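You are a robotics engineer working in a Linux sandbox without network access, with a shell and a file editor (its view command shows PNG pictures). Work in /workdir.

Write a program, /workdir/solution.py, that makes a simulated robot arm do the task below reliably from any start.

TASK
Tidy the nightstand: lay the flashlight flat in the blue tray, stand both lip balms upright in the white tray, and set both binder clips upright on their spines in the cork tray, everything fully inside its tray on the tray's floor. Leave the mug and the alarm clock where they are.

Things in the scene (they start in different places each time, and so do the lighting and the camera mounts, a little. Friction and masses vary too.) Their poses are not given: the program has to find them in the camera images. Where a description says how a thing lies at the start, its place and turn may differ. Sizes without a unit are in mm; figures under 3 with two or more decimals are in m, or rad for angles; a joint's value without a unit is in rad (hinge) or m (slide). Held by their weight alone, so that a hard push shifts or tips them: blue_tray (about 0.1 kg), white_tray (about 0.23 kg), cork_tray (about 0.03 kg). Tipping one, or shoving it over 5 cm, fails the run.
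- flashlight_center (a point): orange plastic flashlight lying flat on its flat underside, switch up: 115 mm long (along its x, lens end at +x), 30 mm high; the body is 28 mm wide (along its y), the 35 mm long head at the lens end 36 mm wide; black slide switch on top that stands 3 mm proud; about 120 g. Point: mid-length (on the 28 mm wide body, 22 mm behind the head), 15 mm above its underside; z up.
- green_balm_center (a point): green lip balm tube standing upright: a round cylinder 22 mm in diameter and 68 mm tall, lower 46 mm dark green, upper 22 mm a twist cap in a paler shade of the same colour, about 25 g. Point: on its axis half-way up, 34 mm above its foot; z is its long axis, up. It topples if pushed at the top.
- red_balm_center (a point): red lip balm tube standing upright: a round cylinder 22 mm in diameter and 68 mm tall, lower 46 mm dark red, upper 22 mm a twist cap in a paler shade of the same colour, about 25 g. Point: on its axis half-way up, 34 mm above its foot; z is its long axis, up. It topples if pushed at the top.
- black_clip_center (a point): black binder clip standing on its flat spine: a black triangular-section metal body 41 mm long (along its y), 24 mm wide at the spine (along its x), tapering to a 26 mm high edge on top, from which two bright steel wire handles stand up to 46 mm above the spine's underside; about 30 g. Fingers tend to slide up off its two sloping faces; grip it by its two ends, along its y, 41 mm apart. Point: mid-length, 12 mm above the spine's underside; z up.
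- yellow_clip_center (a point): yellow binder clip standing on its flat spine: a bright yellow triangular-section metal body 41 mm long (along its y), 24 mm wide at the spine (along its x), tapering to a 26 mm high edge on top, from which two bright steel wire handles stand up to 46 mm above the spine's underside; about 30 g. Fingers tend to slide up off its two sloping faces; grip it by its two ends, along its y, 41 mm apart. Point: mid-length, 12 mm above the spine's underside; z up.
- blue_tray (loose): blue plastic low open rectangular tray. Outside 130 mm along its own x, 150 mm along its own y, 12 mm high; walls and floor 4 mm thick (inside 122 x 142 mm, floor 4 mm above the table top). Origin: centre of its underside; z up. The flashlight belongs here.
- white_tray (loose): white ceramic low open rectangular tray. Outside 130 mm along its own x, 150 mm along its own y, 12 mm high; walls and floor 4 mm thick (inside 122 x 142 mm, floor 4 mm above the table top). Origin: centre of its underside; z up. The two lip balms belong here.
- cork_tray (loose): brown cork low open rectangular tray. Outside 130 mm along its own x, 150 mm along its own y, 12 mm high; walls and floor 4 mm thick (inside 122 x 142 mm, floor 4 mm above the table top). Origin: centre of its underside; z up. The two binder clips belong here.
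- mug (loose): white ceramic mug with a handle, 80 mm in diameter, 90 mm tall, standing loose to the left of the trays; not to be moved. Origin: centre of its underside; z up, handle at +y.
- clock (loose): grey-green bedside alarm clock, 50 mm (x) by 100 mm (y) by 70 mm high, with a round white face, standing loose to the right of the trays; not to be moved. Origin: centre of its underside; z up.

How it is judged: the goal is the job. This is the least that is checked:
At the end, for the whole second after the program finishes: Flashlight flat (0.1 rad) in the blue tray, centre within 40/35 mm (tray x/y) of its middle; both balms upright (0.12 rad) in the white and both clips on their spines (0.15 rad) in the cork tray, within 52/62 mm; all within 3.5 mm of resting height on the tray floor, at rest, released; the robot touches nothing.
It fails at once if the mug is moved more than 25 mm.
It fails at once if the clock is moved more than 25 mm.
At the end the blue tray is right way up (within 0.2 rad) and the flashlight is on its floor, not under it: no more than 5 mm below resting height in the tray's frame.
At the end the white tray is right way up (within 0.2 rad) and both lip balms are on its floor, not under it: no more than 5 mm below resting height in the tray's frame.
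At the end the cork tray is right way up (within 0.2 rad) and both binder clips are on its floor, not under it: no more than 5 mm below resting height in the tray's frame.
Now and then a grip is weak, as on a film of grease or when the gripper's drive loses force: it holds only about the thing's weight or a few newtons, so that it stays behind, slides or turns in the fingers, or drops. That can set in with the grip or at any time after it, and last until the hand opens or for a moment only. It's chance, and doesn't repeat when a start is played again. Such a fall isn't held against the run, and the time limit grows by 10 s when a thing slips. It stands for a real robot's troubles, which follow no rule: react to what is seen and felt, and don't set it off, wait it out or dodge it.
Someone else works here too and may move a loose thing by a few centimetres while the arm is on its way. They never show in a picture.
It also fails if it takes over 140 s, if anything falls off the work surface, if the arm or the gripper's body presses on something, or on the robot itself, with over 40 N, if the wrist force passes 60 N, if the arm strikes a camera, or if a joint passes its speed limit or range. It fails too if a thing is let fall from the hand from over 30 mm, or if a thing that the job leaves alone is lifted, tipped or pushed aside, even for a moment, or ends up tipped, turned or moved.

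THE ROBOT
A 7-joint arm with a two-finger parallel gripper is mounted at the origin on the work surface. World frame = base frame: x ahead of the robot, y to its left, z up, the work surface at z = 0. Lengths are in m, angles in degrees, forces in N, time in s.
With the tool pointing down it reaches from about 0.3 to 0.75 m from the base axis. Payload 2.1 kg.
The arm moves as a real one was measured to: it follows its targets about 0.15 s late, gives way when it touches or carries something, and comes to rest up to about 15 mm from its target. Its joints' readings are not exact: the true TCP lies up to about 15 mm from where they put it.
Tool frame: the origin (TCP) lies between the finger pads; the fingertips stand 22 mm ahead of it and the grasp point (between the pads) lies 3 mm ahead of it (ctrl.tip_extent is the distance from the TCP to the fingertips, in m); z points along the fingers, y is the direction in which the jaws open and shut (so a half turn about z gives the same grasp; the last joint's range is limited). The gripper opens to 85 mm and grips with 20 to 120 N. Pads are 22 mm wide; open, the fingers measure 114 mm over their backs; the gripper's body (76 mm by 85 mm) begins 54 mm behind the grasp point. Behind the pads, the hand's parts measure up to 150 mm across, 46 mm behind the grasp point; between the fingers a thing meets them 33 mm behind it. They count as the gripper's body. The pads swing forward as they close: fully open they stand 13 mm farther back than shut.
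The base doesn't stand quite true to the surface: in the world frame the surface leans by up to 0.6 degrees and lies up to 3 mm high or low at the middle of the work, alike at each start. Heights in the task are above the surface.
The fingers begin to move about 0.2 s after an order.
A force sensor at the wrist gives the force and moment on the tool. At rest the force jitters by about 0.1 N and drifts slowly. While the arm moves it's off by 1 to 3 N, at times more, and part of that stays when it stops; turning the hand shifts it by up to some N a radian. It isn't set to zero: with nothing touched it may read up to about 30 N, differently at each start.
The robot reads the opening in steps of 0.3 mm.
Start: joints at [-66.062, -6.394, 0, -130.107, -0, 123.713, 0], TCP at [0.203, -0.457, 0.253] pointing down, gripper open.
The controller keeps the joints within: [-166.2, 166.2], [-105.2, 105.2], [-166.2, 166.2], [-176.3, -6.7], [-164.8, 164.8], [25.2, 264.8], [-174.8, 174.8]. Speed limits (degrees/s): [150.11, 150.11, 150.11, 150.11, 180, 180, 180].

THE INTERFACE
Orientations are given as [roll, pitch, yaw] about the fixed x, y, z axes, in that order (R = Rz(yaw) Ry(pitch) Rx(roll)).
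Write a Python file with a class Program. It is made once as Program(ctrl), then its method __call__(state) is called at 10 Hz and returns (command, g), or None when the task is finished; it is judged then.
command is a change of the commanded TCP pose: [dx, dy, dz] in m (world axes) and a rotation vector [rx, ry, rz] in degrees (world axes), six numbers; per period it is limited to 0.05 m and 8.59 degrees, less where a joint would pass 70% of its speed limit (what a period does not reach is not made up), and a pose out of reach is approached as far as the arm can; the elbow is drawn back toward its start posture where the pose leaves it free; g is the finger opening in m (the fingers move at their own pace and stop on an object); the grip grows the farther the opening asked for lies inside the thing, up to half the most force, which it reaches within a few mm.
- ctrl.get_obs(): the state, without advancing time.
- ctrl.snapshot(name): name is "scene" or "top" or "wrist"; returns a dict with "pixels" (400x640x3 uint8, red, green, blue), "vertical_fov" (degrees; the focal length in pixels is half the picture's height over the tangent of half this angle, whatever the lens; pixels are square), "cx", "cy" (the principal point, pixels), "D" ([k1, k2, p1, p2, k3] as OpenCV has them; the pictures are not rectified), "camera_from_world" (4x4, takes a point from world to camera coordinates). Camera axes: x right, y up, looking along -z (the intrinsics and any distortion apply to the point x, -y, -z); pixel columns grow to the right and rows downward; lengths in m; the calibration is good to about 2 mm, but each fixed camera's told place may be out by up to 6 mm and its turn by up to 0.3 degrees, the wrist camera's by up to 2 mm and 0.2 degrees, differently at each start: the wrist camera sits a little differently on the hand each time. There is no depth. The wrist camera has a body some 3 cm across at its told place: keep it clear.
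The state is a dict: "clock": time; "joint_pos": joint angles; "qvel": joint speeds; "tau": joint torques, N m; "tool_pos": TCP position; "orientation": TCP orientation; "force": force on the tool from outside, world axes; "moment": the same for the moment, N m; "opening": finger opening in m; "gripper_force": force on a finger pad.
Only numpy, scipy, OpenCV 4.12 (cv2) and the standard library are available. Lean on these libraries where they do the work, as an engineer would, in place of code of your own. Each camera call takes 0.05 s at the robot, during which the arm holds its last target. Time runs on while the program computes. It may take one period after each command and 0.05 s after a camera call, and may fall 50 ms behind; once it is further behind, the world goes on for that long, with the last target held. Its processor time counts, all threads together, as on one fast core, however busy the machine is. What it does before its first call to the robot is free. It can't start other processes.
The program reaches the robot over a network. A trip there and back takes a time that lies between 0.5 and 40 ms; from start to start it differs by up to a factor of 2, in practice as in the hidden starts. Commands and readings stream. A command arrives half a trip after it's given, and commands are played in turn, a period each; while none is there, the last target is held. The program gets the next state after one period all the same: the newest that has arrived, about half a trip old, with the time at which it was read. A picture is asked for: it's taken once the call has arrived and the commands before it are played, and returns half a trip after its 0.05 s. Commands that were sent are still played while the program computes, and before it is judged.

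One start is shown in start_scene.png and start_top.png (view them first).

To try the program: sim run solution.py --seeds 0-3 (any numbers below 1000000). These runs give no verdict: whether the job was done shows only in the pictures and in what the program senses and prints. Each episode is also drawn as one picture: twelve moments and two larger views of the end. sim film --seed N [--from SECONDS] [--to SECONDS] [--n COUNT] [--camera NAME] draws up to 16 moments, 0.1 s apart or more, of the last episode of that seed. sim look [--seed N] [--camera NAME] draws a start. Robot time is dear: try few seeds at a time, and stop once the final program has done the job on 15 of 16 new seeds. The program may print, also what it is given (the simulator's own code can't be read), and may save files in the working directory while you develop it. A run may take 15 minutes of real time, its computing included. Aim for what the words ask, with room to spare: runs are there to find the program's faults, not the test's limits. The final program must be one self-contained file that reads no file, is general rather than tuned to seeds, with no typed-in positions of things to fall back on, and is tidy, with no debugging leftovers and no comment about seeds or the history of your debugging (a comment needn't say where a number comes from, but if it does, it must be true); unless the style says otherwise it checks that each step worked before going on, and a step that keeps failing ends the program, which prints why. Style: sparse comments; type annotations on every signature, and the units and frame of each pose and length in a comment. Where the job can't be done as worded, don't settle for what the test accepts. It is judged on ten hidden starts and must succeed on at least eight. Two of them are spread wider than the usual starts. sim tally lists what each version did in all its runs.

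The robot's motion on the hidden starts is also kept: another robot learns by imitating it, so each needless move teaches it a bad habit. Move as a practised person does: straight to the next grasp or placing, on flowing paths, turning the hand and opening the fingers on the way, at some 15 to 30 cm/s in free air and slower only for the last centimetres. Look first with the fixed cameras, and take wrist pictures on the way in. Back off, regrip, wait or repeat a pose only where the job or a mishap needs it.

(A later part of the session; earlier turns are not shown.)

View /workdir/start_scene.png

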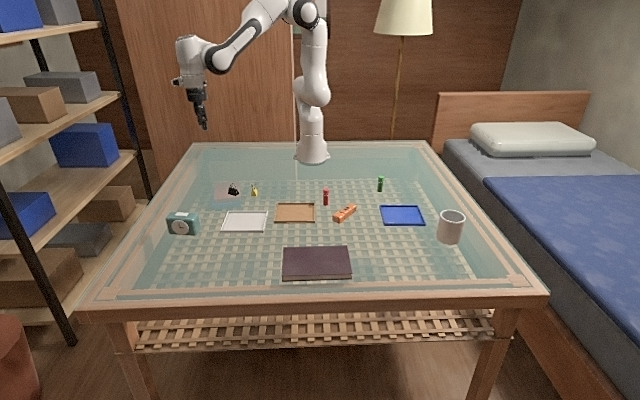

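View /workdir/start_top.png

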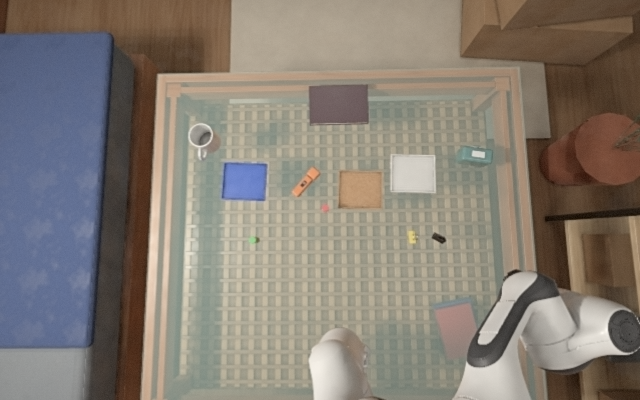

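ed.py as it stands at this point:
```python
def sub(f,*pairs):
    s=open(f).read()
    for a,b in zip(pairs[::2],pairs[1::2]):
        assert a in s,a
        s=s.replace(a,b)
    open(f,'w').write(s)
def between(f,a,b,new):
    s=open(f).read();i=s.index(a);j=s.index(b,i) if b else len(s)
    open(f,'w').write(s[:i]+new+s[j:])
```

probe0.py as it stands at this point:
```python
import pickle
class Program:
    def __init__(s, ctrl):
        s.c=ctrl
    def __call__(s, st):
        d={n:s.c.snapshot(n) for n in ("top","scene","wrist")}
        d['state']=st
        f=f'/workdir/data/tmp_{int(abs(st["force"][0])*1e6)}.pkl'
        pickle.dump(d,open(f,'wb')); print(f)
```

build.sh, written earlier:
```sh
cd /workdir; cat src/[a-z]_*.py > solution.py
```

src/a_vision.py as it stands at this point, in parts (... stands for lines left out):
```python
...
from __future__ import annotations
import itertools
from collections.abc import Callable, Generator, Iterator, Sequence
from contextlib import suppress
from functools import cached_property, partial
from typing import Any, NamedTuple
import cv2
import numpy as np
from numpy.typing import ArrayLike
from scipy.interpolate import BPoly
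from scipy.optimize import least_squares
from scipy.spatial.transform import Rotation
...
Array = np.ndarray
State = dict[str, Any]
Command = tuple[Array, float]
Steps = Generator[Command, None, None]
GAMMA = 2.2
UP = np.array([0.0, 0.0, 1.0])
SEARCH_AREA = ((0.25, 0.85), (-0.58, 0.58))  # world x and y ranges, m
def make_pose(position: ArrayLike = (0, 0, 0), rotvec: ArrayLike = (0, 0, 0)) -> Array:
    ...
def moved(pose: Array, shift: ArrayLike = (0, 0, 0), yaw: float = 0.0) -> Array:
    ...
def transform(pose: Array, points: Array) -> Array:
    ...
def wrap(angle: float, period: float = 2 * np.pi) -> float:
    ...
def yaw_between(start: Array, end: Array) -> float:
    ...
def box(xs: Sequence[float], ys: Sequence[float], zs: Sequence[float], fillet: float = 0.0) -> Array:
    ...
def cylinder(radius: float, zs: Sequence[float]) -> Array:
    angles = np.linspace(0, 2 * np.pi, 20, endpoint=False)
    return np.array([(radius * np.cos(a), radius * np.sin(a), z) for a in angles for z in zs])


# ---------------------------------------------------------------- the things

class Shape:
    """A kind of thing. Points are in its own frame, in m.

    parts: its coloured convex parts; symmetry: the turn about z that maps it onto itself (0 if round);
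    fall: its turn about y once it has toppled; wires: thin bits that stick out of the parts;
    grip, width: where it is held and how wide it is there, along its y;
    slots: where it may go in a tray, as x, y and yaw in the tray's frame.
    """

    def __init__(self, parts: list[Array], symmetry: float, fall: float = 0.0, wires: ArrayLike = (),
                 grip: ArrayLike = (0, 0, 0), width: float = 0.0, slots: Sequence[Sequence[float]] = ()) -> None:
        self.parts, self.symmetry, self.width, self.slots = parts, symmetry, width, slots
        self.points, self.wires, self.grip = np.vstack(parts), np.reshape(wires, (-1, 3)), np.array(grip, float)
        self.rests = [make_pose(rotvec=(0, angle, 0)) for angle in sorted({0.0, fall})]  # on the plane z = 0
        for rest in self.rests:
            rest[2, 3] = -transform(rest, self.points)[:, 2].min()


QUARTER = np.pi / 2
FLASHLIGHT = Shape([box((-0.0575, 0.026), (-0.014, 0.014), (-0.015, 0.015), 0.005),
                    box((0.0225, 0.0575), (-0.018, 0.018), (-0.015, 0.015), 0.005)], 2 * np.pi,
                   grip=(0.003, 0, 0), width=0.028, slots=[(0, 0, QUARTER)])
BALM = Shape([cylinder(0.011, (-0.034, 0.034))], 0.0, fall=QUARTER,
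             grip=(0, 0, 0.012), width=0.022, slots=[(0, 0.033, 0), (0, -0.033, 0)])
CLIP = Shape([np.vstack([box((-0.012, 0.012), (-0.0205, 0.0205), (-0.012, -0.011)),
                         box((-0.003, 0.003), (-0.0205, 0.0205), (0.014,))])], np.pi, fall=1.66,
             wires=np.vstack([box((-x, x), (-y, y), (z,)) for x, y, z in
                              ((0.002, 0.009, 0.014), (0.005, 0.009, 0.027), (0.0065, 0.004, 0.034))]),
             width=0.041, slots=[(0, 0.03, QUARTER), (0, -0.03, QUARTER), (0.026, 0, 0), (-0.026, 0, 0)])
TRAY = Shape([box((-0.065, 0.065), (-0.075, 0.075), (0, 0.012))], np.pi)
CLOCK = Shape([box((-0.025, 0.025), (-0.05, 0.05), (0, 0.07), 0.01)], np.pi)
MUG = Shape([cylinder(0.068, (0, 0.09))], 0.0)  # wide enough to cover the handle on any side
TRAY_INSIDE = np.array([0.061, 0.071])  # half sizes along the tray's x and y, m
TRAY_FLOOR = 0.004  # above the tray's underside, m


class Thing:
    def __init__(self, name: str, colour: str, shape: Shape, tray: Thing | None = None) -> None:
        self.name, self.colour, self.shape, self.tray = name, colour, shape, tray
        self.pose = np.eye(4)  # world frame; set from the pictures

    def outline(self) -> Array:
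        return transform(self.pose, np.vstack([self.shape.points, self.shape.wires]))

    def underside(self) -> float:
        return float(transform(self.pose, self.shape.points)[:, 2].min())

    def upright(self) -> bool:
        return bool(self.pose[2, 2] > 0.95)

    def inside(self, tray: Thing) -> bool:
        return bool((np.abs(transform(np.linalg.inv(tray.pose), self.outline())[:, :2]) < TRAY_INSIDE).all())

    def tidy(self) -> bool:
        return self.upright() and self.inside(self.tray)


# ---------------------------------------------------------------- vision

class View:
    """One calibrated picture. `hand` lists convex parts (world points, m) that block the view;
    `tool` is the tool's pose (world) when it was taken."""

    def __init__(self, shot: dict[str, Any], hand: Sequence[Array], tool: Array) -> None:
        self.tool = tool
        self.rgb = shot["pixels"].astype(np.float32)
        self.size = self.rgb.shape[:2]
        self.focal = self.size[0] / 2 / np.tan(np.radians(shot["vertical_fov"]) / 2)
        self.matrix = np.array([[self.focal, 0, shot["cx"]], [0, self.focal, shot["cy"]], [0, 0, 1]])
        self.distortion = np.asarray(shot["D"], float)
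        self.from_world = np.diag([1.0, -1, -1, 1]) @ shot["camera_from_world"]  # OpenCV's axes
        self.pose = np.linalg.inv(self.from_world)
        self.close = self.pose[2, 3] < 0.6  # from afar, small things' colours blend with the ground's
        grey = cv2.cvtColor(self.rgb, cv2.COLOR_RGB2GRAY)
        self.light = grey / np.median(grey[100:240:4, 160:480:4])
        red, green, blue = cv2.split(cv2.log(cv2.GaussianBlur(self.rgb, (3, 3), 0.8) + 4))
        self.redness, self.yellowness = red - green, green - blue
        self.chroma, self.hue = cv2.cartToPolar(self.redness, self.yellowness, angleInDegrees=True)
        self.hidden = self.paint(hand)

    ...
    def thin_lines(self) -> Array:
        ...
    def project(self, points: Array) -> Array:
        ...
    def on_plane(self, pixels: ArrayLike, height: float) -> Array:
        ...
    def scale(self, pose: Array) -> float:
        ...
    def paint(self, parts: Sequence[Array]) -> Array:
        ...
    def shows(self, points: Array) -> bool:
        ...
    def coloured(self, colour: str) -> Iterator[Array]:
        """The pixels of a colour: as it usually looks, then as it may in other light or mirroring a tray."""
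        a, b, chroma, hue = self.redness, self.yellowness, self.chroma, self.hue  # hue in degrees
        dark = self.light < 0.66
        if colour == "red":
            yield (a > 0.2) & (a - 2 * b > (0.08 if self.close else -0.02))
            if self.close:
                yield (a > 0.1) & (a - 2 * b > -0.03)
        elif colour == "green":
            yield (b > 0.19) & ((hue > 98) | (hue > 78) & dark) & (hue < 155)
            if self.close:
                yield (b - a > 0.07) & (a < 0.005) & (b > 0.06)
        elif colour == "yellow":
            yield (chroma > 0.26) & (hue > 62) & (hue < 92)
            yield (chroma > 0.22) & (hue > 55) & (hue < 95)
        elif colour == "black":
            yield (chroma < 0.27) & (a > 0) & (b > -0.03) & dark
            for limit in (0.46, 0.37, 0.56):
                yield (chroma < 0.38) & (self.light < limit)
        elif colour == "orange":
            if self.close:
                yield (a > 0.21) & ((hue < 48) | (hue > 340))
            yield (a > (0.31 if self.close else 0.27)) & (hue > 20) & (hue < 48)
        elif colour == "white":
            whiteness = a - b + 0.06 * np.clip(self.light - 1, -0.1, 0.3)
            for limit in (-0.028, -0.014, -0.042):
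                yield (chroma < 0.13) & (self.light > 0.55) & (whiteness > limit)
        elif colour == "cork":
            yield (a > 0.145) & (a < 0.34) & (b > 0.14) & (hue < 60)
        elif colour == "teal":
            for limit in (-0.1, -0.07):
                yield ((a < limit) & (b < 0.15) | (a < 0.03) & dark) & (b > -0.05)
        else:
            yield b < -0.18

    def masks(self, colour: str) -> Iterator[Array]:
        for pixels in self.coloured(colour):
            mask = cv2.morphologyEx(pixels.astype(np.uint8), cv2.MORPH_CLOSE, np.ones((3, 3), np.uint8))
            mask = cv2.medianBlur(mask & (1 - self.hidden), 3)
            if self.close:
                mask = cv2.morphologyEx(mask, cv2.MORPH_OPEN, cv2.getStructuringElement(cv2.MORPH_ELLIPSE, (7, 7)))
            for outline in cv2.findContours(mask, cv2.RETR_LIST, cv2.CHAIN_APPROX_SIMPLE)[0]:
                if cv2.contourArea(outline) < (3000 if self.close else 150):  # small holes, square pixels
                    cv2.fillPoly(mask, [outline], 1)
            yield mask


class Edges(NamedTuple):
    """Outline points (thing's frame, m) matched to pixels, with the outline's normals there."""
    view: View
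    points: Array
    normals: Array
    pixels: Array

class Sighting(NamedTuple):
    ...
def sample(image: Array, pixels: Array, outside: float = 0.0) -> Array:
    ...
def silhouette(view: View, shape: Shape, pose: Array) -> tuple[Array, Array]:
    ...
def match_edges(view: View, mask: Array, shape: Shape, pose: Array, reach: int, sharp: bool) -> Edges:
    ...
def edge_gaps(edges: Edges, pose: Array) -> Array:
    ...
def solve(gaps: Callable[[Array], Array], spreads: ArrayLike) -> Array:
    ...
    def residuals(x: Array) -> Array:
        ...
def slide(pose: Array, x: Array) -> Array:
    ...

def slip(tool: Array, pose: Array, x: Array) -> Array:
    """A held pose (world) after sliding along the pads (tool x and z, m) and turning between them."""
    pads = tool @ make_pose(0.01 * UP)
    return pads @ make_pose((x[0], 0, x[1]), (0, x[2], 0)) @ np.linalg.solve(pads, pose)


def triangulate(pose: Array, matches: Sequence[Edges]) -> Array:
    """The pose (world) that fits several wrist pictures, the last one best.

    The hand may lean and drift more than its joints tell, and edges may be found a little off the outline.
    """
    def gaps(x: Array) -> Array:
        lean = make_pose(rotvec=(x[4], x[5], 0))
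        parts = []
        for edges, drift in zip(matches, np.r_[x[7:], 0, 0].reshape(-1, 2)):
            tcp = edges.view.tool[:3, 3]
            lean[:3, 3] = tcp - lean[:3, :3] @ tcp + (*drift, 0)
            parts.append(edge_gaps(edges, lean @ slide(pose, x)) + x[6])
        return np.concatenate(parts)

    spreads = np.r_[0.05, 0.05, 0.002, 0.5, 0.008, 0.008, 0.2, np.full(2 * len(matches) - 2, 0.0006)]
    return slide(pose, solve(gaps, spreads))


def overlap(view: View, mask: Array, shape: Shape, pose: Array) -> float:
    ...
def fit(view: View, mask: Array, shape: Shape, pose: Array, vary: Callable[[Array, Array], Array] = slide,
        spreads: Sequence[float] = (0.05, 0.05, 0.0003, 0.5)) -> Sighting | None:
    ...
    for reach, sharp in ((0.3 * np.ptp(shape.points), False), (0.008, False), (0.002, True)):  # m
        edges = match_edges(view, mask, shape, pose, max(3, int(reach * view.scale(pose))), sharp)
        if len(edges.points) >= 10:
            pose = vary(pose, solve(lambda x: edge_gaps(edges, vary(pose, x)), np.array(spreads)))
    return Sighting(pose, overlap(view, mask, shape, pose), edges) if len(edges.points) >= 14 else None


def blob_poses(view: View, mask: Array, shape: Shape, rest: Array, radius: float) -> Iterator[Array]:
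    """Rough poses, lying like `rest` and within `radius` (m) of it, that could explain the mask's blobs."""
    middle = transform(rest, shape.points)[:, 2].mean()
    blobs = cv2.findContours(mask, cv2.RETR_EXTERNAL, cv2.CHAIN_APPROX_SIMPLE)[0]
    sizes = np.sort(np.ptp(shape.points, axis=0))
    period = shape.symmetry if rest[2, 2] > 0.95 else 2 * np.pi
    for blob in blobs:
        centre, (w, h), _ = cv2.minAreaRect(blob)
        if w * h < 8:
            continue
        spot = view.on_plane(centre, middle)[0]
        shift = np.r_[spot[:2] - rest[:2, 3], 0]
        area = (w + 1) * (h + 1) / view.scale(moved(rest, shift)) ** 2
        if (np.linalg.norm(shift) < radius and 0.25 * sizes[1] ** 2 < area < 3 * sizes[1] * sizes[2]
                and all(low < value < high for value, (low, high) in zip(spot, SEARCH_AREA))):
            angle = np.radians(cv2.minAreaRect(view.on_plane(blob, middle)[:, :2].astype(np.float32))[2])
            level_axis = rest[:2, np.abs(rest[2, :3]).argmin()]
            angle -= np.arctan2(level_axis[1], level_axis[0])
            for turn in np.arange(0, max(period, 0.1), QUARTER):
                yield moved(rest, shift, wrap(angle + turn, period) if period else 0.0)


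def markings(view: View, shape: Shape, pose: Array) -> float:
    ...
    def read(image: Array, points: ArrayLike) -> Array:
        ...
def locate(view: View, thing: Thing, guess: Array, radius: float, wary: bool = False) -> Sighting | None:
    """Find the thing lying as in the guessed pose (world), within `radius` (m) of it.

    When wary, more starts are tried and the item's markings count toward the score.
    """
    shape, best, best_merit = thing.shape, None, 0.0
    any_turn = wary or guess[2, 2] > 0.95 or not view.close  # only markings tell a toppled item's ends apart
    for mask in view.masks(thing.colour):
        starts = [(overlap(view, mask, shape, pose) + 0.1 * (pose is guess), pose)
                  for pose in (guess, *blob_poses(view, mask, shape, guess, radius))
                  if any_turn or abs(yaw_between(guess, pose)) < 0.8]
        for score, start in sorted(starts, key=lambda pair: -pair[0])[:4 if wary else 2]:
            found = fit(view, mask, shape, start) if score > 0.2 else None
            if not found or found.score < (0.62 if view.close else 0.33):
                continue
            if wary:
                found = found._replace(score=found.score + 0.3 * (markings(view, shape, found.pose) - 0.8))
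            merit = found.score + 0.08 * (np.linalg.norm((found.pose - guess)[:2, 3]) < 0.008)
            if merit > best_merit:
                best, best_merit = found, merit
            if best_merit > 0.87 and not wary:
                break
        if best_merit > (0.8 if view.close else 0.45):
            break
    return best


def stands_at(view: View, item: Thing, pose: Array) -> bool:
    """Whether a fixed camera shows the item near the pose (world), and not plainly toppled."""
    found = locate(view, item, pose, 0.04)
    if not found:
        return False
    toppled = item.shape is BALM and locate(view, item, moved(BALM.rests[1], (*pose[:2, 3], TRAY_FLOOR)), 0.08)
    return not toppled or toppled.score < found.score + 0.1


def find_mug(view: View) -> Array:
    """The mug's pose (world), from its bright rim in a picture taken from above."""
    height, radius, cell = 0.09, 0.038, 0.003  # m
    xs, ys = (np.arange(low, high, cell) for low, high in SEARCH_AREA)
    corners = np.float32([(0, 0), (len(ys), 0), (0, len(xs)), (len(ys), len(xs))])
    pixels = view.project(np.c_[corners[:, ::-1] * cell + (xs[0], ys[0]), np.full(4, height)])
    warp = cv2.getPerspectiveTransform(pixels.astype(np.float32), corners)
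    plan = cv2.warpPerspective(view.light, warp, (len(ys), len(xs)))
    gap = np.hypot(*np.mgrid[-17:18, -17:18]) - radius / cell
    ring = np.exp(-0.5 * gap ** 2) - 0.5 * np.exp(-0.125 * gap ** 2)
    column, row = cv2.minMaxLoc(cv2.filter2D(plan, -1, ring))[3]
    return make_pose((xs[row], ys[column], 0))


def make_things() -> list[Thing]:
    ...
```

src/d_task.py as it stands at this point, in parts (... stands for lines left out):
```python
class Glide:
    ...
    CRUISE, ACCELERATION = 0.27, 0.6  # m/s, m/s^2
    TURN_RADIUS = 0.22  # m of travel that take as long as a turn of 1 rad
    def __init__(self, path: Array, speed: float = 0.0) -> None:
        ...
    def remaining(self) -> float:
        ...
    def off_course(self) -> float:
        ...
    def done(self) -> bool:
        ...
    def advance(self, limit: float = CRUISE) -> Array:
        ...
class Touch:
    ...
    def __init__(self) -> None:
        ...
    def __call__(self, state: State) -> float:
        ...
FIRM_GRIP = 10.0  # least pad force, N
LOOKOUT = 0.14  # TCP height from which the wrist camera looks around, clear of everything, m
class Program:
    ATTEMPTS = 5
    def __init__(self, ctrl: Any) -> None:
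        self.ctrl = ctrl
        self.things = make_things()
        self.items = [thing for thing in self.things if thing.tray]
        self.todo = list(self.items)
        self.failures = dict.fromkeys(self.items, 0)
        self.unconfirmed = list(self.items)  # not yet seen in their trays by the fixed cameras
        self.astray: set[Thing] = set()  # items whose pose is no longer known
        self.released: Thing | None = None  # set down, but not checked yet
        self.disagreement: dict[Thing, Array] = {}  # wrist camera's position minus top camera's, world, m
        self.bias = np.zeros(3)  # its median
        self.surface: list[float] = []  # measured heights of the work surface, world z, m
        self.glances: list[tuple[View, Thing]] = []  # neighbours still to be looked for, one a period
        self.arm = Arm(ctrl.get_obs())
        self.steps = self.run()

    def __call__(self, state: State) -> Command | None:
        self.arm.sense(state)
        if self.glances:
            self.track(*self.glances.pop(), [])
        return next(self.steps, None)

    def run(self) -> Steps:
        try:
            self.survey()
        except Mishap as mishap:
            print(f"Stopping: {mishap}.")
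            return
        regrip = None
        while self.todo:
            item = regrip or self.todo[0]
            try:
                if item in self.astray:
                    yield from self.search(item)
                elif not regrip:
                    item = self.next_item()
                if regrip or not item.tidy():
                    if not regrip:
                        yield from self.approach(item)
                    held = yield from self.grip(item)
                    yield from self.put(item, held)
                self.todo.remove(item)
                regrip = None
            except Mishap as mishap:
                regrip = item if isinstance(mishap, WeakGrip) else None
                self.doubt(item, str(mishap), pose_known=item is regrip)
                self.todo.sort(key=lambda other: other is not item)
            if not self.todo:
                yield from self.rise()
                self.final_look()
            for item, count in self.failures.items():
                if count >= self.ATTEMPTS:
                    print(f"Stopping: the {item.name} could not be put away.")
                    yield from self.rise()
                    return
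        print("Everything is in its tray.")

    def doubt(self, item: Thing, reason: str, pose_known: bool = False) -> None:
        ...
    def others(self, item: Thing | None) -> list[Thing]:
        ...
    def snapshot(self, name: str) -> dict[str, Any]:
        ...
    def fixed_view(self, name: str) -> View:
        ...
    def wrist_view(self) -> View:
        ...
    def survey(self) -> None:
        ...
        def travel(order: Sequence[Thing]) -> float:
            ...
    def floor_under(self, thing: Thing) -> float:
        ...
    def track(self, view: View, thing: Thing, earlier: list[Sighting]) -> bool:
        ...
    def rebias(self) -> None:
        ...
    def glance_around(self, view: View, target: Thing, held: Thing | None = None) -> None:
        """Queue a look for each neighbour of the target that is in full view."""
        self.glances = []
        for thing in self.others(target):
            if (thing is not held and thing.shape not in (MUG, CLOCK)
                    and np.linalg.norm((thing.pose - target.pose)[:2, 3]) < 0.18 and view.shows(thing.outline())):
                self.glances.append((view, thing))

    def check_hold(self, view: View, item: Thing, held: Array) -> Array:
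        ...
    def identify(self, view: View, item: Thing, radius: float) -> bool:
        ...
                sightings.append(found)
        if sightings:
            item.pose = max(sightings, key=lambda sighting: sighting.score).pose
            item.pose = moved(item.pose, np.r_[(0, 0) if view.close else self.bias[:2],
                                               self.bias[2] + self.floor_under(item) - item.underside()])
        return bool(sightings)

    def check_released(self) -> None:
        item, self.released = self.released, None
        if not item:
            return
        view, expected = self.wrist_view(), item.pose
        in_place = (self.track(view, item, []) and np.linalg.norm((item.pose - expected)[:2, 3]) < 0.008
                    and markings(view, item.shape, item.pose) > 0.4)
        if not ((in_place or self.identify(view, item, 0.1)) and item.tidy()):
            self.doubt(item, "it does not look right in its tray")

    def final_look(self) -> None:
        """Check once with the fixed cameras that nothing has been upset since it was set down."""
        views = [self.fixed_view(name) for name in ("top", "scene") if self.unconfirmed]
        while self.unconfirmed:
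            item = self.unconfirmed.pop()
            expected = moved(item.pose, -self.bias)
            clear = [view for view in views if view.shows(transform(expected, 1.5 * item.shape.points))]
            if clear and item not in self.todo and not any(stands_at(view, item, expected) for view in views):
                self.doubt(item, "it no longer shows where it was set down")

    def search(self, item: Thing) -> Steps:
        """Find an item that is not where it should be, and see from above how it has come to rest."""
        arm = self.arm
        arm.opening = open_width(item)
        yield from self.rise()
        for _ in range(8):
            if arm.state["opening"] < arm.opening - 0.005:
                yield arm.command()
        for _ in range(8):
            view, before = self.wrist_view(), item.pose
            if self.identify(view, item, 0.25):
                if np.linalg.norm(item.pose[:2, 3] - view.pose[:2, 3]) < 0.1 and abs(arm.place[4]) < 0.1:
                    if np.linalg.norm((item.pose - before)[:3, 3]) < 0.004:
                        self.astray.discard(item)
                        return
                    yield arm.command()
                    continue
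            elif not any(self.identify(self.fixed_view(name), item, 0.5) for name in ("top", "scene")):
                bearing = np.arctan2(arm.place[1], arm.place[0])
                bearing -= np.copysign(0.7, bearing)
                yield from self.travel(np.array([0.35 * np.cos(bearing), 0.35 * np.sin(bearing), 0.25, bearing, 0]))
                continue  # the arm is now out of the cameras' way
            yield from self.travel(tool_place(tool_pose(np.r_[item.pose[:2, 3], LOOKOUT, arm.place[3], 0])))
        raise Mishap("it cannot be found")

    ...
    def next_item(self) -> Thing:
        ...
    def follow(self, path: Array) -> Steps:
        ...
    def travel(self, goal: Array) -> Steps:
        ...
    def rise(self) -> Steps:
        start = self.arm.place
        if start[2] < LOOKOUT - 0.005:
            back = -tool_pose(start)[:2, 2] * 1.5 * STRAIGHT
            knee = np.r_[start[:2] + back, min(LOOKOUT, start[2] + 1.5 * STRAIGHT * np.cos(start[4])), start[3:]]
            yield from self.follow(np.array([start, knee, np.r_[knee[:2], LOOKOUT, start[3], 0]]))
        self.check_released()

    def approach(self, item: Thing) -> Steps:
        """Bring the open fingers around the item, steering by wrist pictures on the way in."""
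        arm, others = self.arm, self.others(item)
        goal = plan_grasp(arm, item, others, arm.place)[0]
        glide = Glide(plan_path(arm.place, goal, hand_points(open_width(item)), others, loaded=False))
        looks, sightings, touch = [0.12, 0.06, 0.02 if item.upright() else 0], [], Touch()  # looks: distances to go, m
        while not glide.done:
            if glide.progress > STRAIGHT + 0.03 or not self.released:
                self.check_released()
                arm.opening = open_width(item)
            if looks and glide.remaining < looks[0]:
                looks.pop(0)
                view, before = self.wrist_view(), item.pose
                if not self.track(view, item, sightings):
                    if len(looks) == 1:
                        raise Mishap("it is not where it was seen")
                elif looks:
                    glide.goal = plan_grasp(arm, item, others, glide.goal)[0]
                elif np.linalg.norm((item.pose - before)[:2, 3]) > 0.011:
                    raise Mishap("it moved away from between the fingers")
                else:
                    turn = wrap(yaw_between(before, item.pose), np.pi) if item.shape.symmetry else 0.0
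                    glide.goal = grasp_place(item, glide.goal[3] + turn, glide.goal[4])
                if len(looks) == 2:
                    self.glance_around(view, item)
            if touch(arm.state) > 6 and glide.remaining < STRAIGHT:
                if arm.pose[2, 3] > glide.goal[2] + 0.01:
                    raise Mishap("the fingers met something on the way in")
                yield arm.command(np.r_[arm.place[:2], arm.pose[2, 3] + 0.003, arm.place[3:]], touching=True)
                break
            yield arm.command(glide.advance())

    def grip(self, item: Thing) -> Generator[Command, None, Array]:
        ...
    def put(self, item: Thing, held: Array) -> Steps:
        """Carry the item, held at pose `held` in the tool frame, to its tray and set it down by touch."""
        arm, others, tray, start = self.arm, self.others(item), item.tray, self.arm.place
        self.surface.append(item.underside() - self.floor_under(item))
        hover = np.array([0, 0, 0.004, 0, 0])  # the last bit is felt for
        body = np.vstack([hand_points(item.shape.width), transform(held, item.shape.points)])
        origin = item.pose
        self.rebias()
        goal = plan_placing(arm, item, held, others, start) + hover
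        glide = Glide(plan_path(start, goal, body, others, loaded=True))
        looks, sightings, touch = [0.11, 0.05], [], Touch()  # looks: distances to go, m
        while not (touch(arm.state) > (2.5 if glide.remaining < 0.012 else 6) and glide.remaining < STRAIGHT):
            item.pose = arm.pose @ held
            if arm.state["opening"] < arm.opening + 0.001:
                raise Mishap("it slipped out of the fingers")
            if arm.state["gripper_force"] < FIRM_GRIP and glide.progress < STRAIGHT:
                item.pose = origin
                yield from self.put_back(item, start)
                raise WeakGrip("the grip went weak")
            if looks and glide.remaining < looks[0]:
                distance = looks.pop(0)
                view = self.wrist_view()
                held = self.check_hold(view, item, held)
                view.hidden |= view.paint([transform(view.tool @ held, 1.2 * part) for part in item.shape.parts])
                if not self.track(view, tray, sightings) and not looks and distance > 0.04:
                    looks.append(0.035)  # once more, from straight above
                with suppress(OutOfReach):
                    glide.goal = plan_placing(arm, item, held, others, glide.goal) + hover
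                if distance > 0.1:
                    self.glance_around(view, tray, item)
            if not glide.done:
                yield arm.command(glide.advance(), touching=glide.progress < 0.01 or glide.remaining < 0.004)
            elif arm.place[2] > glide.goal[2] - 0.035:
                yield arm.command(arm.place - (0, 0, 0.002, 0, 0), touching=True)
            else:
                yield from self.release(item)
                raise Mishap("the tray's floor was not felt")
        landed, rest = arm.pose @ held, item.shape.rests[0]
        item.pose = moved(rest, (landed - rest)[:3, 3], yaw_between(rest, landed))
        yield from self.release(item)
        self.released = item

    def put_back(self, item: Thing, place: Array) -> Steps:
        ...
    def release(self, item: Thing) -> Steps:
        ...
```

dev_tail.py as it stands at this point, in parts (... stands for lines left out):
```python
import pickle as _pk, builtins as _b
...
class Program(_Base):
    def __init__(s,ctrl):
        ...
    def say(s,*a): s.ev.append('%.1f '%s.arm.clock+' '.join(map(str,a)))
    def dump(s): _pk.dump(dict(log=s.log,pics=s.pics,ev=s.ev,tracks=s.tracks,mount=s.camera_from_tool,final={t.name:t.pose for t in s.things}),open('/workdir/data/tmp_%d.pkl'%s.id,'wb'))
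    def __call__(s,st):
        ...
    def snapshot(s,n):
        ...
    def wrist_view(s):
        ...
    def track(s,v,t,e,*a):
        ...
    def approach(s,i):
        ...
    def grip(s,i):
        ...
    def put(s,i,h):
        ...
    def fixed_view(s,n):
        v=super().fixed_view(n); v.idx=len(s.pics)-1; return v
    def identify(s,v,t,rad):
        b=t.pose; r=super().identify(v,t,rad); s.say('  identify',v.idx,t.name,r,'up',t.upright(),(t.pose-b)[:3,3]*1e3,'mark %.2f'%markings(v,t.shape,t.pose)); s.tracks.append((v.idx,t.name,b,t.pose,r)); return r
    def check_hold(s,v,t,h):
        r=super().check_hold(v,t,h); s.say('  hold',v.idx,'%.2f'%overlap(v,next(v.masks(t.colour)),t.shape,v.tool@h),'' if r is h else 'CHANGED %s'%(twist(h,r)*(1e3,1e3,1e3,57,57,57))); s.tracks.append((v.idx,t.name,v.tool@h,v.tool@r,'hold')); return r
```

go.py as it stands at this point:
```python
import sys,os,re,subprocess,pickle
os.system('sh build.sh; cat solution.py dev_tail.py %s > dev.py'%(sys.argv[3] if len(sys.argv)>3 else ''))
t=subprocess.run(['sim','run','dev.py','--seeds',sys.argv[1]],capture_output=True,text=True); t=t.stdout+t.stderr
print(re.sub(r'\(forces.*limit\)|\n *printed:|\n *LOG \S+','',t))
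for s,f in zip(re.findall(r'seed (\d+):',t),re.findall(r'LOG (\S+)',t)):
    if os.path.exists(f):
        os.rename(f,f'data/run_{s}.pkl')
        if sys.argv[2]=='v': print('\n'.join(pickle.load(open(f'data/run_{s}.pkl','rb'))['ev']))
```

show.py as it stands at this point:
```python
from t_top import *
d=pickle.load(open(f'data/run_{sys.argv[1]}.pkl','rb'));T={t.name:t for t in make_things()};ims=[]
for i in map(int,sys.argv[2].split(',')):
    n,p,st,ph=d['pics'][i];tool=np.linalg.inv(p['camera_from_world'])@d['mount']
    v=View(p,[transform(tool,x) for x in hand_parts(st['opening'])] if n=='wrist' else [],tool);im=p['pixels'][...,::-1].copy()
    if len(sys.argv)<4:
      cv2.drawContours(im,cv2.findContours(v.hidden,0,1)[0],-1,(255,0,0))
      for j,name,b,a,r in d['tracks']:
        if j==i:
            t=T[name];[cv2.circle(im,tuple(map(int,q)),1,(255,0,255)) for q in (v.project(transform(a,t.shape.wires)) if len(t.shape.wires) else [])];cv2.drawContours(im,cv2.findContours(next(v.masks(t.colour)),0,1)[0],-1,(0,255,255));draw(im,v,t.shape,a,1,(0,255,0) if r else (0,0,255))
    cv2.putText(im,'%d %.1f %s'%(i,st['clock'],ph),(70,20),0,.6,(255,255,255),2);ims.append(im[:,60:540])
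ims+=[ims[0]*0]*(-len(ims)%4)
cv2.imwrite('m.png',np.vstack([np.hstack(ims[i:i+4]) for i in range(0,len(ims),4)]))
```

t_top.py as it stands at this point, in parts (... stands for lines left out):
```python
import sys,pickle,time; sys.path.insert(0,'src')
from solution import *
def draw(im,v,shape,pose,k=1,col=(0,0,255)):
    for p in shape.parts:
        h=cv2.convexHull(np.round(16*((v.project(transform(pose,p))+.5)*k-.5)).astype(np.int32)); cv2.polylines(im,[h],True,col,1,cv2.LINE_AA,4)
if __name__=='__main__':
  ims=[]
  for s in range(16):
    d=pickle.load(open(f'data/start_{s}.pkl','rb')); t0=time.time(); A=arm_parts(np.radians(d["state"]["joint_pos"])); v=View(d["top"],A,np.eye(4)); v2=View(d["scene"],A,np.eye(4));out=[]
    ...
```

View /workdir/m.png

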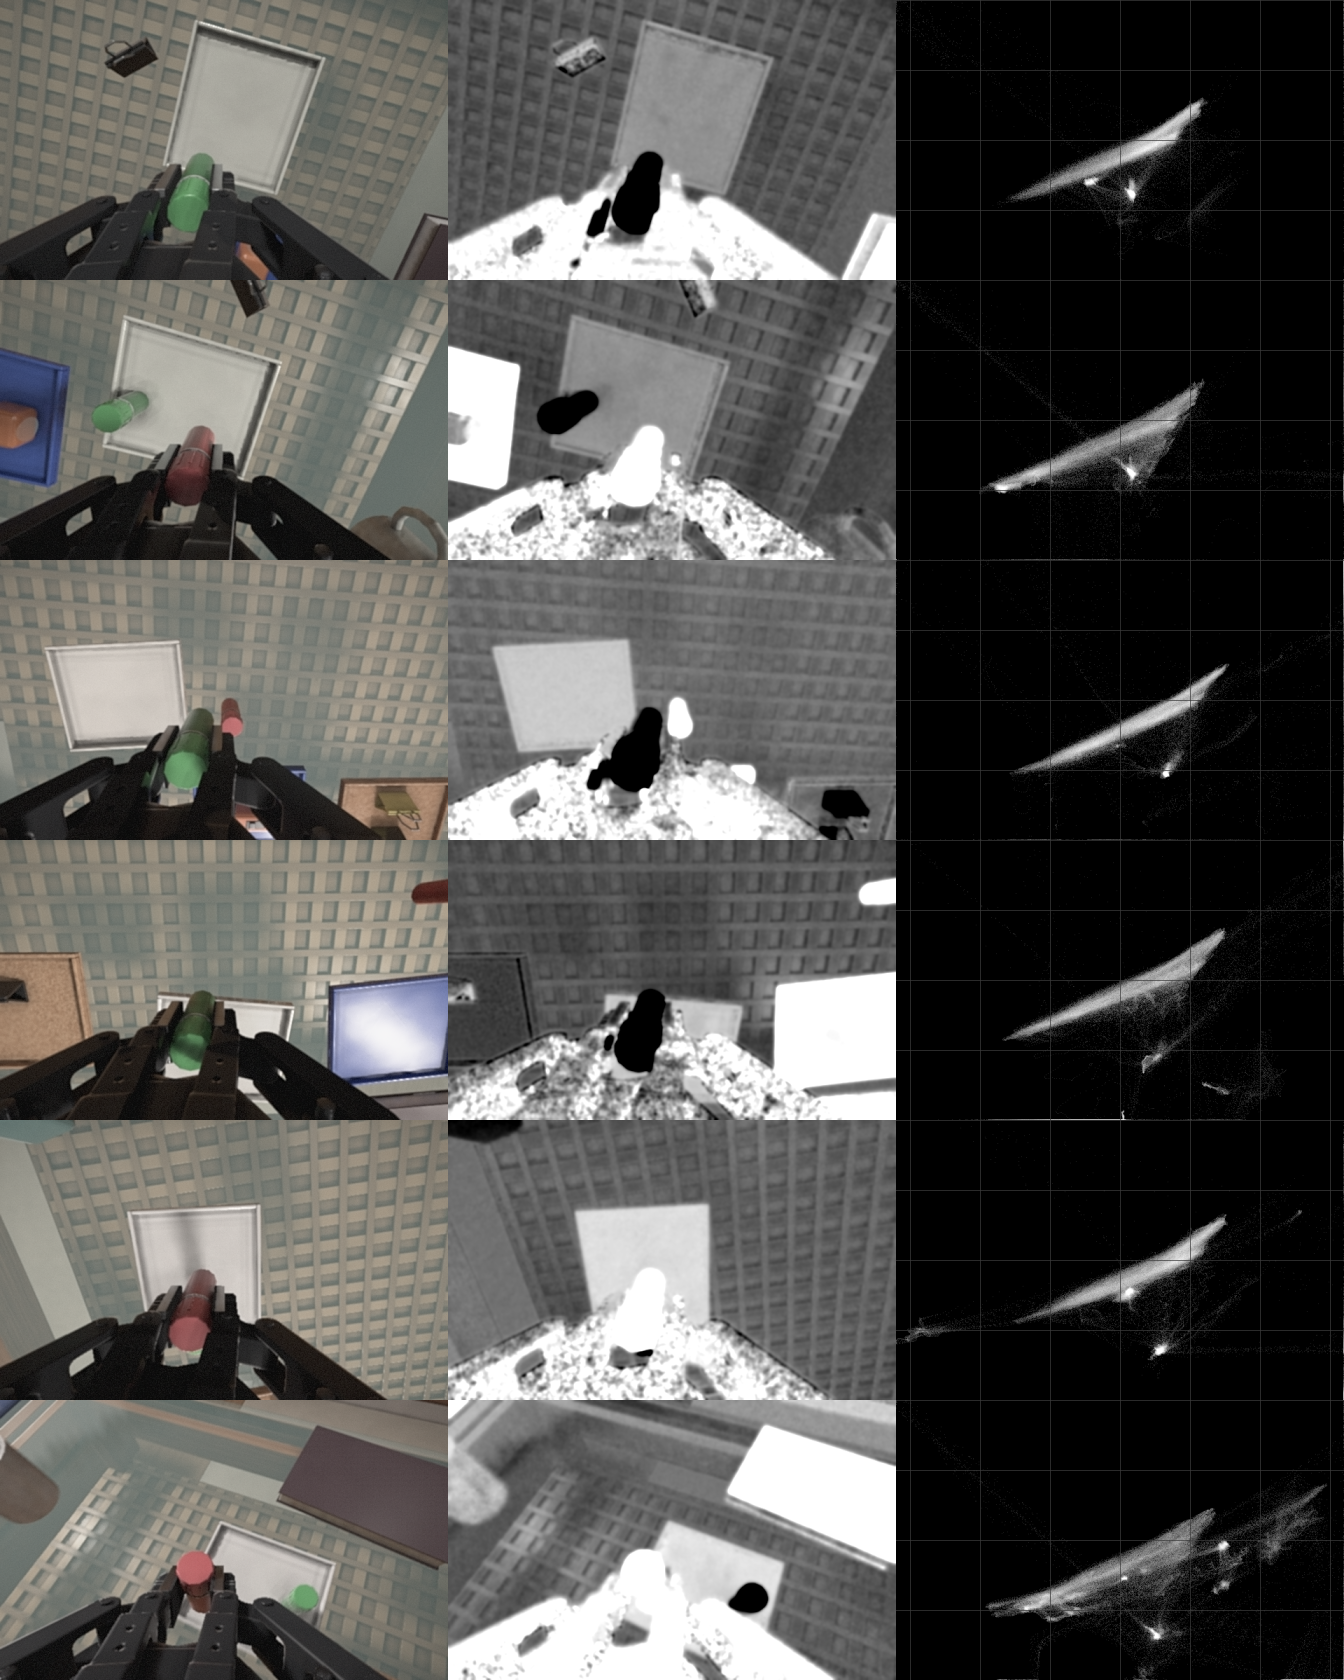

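```bash
cd /workdir; python3 - <<'E'
from ed import *
f='src/a_vision.py'
between(f,'            whiteness = a - b','        elif colour == "cork"','''            whiteness = cv2.GaussianBlur(0.5 * a - b, (0, 0), 1.3 if self.close else 0.5)
            whiteness -= np.percentile(whiteness[self.GROUND], 40)
            for limit in (0.024, 0.036, 0.015):
                yield (chroma < 0.14) & (self.light > 0.4) & (whiteness > limit)
''')
between(f,'    def masks(self','class Edges','''    def solid(self, pixels: Array) -> Array:
        """The pixels as a mask without specks, thin lines or small holes."""
        mask = cv2.medianBlur(cv2.morphologyEx(pixels.astype(np.uint8), cv2.MORPH_CLOSE, np.ones((3, 3), np.uint8)), 3)
        if self.close:
            mask = cv2.morphologyEx(mask, cv2.MORPH_OPEN, cv2.getStructuringElement(cv2.MORPH_ELLIPSE, (7, 7)))
        for outline in cv2.findContours(mask, cv2.RETR_LIST, cv2.CHAIN_APPROX_SIMPLE)[0]:
            if cv2.contourArea(outline) < (3000 if self.close else 150):  # square pixels
                cv2.fillPoly(mask, [outline], 1)
        return mask


''')
between(f,'def stands_at','def find_mug','')
between(f,'def slip(','def triangulate','')
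between(f,'def fit(','def blob_poses','''def fit(view: View, mask: Array, shape: Shape, pose: Array) -> Sighting | None:
    """Slide the pose over the surface onto the picture's edges, coarse to fine."""
    spreads = np.array([0.05, 0.05, 0.0003, 0.5])
    for reach, sharp in ((0.3 * np.ptp(shape.points), False), (0.008, False), (0.002, True)):  # m
        edges = match_edges(view, mask, shape, pose, max(3, int(reach * view.scale(pose))), sharp)
        if len(edges.points) >= 10:
            pose = slide(pose, solve(lambda x: edge_gaps(edges, slide(pose, x)), spreads))
    return Sighting(pose, overlap(view, mask, shape, pose), edges) if len(edges.points) >= 14 else None


''')
sub(f,'''    for mask in view.masks(thing.colour):
''','''    enough = (0.99 if view.close else 0.85) if shape is TRAY else (0.87 if view.close else 0.55)
    for pixels in view.coloured(thing.colour):
        mask = view.solid(pixels & (view.hidden == 0))
''','best_merit > 0.87 and not wary','best_merit > max(enough, 0.8) and not wary','if best_merit > (0.8 if view.close else 0.45):','if best_merit > enough:',
'''    any_turn = wary or guess[2, 2] > 0.95 or not view.close  # only markings tell a toppled item's ends apart
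''','''    any_turn = wary or not view.close or (guess[2, 2] > 0.95 and shape is not TRAY)
''','grey[100:240:4, 160:480:4]','grey[self.GROUND]','''when it was taken."""
''','''when it was taken."""

    GROUND = np.s_[90:230:4, 140:500:4]  # a part of the picture that mostly shows the table
''','''                yield (b - a > 0.07) & (a < 0.005) & (b > 0.06)
''','''                yield (b - a > 0.07) & (a < 0.005) & (b > 0.06)
                yield (a < -0.02) & (b > 0.085)
''','def find_mug','''def pose_in_hand(view: View, item: Thing, held: Array) -> Array:
    """The held item's pose (tool frame), corrected if it has clearly slid or turned between the pads."""
    if item.shape is CLIP:  # mostly hidden by the pads; it rights itself when let go
        return held
    mask = view.solid(next(view.coloured(item.colour)) & (view.light > 0.2))
    view.hidden &= 1 - mask
    unmoved = overlap(view, mask, item.shape, view.tool @ held)
    if unmoved > (0.9 if item.shape is FLASHLIGHT else 0.7):
        return held
    pivot = transform(held, item.shape.grip)
    slips = [make_pose(pivot - drop * view.tool[2, :3], (0, turn, 0)) @ make_pose(-pivot) @ held
             for drop in np.linspace(0, 0.35 * np.ptp(item.shape.points[:, 2]), 3) for turn in np.linspace(-1, 1, 17)]
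    scores = [overlap(view, mask, item.shape, view.tool @ slip) for slip in slips]
    return slips[np.argmax(scores)] if max(scores) > max(unmoved + 0.12, 0.75) else held


def find_mug''')

f='src/d_task.py'
between(f,'    def final_look','    def search','')
between(f,'    def check_hold','    def identify','')
between(f,'    def check_released','    def search','''    def look_back(self) -> None:
        """Take a picture of the item just set down, and queue checks of it and its neighbour in the tray."""
        item, self.released = self.released, None
        if item:
            view = self.wrist_view()
            self.chores += [partial(self.check_tidy, view, other, other is item) for other in self.items
                            if other is item or (other.tray is item.tray and other not in self.todo
                                                 and view.shows(other.outline()))]

    def check_tidy(self, view: View, item: Thing, must_show: bool) -> None:
        expected = item.pose
        seen = (self.track(view, item, []) and np.linalg.norm((item.pose - expected)[:2, 3]) < 0.012
                and markings(view, item.shape, item.pose) > 0.3) or self.identify(view, item, 0.1)
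        if not item.tidy() or (must_show and not seen):
            self.doubt(item, "it does not look right in its tray")

''')
sub(f,'''                self.final_look()
''','','''        self.unconfirmed = list(self.items)  # not yet seen in their trays by the fixed cameras
''','','''        self.glances: list[tuple[View, Thing]] = []  # neighbours still to be looked for, one a period
''','''        self.chores: list[Callable[[], object]] = []  # picture work left for periods with time to spare
''','''        if self.glances:
            self.track(*self.glances.pop(), [])
''','','''        self.glances = []
''','','self.glances.append((view, thing))','self.chores.append(partial(self.track, view, thing, []))',
'''start[3], 0]]))
        self.check_released()
''','''start[3], 0]]))
        self.look_back()
        while self.chores:
            self.chores.pop(0)()
''')
between(f,'        looks, sightings, touch = [0.12','            if touch(arm.state) > 6 and','''        looks = [0.125, 0.065, 0.024 if item.upright() else 0.0]  # distances to go, m
        view, sightings, touch = None, [], Touch()
        while not glide.done:
            if not self.released:
                arm.opening = open_width(item)
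            if view:
                before = item.pose
                if not self.track(view, item, sightings):
                    if len(looks) == 1:
                        raise Mishap("it is not where it was seen")
                elif looks:
                    glide.goal = plan_grasp(arm, item, others, glide.goal)[0]
                elif np.linalg.norm((item.pose - before)[:2, 3]) > 0.012:
                    raise Mishap("it moved away from between the fingers")
                else:
                    turn = wrap(yaw_between(before, item.pose), np.pi) if item.shape.symmetry else 0.0
                    glide.goal = grasp_place(item, glide.goal[3] + turn, glide.goal[4])
                if len(looks) == 2:
                    self.glance_around(view, item)
                view = None
            elif self.released and glide.progress > STRAIGHT + 0.03:
                self.look_back()
            elif looks and glide.remaining < looks[0]:
                looks.pop(0)
                view = self.wrist_view()
            elif self.chores:
                self.chores.pop(0)()
''')
between(f,'''            if looks and glide.remaining < looks[0]:
                distance''','            if not glide.done:\n','''            if view:
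                held = pose_in_hand(view, item, held)
                view.hidden |= view.paint([transform(view.tool @ held, 1.2 * part) for part in item.shape.parts])
                if self.track(view, tray, sightings) and len(looks) == 1:
                    looks.clear()
                with suppress(OutOfReach):
                    glide.goal = plan_placing(arm, item, held, others, glide.goal) + hover
                if len(looks) == 2:
                    self.glance_around(view, tray, item)
                view = None
            elif looks and glide.remaining < looks[0]:
                looks.pop(0)
                view = self.wrist_view()
            elif self.chores:
                self.chores.pop(0)()
''')
sub(f,'''        looks, sightings, touch = [0.11, 0.05], [], Touch()  # looks: distances to go, m
''','''        looks = [0.115, 0.056, 0.036]  # distances to go, m; the last only if the one before missed the tray
        view, sightings, touch = None, [], Touch()
''')
between('dev_tail.py','    def check_hold',None,'''_pih=pose_in_hand
def pose_in_hand(v,t,h):
    s=_S[0];r=_pih(v,t,h); s.say('  hold',v.idx,'' if r is h else 'CHANGED %s'%(twist(h,r)*(1e3,1e3,1e3,57,57,57))); s.tracks.append((v.idx,t.name,v.tool@h,v.tool@r,'hold')); return r
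_S=[]
''')
sub('dev_tail.py','s.log=[];','_S[:]=[s];s.log=[];')
sub('show.py','next(v.masks(t.colour))','v.solid(next(v.coloured(t.colour))&(v.hidden==0))')
E
sh build.sh; cat > t_replay.py <<'E'
from t_top import *
np.set_printoptions(precision=1,suppress=True,linewidth=200)
import collections
S=collections.defaultdict(list)
for s in sys.argv[1:]:
    d=pickle.load(open(f'data/run_{s}.pkl','rb'));T={t.name:t for t in make_things()};V={};H={}
    for j,name,b,a,r in d['tracks']:
        n,p,st,ph=d['pics'][j];t=T[name]
        if n!='wrist':continue
        tool=np.linalg.inv(p['camera_from_world'])@d['mount']
        if j not in V: V={j:View(p,[transform(tool,x) for x in hand_parts(st['opening'])],tool)}
        v=V[j];t0=time.time()
        if r=='hold':
            h=np.linalg.solve(tool,b)
            if H.get('j',-9)==j-1: h=H['h']
            H=dict(j=j,h=h);o=pose_in_hand(v,t,h)
            if t.shape is not CLIP: S['hold '+name].append((overlap(v,v.solid(next(v.coloured(t.colour))&(v.light>.2)),t.shape,tool@h),time.time()-t0))
            if o is not h: print(s,j,name,'CHANGED',twist(h,o)*(1e3,1e3,1e3,57,57,57))
            v.hidden|=v.paint([transform(tool@h,1.2*x) for x in t.shape.parts]);continue
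        f=locate(v,t,b,.1)
        if f: S[name].append((f.score,time.time()-t0))
        if not f or np.linalg.norm((f.pose-a)[:2,3])>.005: print(s,j,name,'was',r,f and ('%.2f'%f.score,(f.pose-a)[:2,3]*1e3))
for k,x in S.items(): x=np.array(x);print(k,len(x),np.percentile(x[:,0],[0,10,50])*100,'ms',np.percentile(x[:,1],[50,90,100])*1e3)
E
python3 t_replay.py 1 2 3 4 5 6 7 8 9 10
sim run probe0.py --seeds 16-47 > o.txt; python3 - <<'E'
import re,os
t=open('o.txt').read()
for s,f in zip(re.findall(r'seed (\d+):',t),re.findall(r'(/workdir/data/tmp\S+)',t)): os.rename(f,f'data/start_{s}.pkl')
E
cat > t_sur.py <<'E'
from t_top import *
ims=[];P=[]
for s in range(48):
    d=pickle.load(open(f'data/start_{s}.pkl','rb'));calls=[]
    class C:
        get_obs=lambda _:d['state']
        def snapshot(_,n): calls.append(n); return d[n]
    p=Program(C());t0=time.time()
    try:p.survey()
    except Mishap as e: print(s,e)
    if len(calls)>2: print(s,calls)
    r=[plan_grasp(p.arm,i,p.others(i),p.arm.place) for i in p.items]
    if min(x[1] for x in r)<.012: print(s,[(i.name,round(x[1]*1e3),round(x[0][4],1)) for i,x in zip(p.items,r) if x[1]<.012])
    v=View(d['top'],[],np.eye(4));im=d['top']['pixels'][...,::-1].copy();P.append([t.pose[:2,3] for t in p.things])
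    for t in p.things: draw(im,v,t.shape,t.pose)
    ims.append(im[95:265,150:520])
print(np.hstack([np.min(P,0),np.max(P,0)]).round(2))
cv2.imwrite('m.png',np.vstack([np.hstack(ims[i:i+5]) for i in range(3,48,5)]))
E
python3 t_sur.py
```

View /workdir/m.png

```text
1 11 cork tray was False None
1 12 cork tray was False ('0.70', array([9.6, 1.6]))
1 19 black clip was False ('0.86', array([-5.2, -3.6]))
1 32 black clip was False None
1 33 black clip was False None
1 34 black clip was False None
1 35 black clip was False None
1 36 black clip was False None
2 11 white tray was False None
2 16 flashlight was True ('0.87', array([31.7,  7.6]))
2 22 blue tray was False None
3 6 white tray was True ('0.99', array([-0.5,  9.4]))
4 26 green balm was False None
4 29 green balm was True None
4 30 green balm was False None
4 32 green balm was False None
7 5 cork tray was False None
7 17 white tray was True ('0.91', array([11.3, -7.6]))
7 18 white tray was True ('0.95', array([-8.8, 13.5]))
7 23 white tray was False ('0.92', array([-3.3, 12.5]))
7 24 white tray was False ('0.81', array([-6.5, 13.9]))
7 25 white tray was True ('0.86', array([-18.1,   1.7]))
flashlight 50 [84.1 88.1 95.6] ms [24.8 29.2 31.6]
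blue tray 21 [68.  78.5 96.9] ms [23.  33.6 44.5]
red balm 49 [79.3 81.7 87. ] ms [24.3 71.7 85.9]
yellow clip 47 [80.1 83.7 89.4] ms [20.5 43.3 59.4]
cork tray 38 [70.4 84.9 93.2] ms [23.5 44.  52.2]
black clip 47 [70.  79.5 85.7] ms [ 19.2 135.6 145.4]
green balm 49 [74.1 77.6 86.2] ms [ 26.5 135.1 172.1]
white tray 40 [69.  83.7 96.1] ms [ 25.2  91.2 121.1]
hold green balm 18 [63.3 72.  88.3] ms [ 3.8  7.7 20.3]
hold flashlight 18 [86.8 87.9 90.8] ms [ 4.1 34.3 34.6]
hold red balm 19 [86.7 87.  90.1] ms [3.  4.  4.5]
Traceback (most recent call last):
  File "/workdir/t_sur.py", line 12, in <module>
    r=[plan_grasp(p.arm,i,p.others(i),p.arm.place) for i in p.items]
       ~~~~~~~~~~^^^^^^^^^^^^^^^^^^^^^^^^^^^^^^^^^
  File "/workdir/solution.py", line 684, in plan_grasp
    return choose(arm, np.array(options), near, room, 6 * np.array(leans))
  File "/workdir/solution.py", line 656, in choose
    raise OutOfReach("it is out of reach")
solution.OutOfReach: it is out of reach
```

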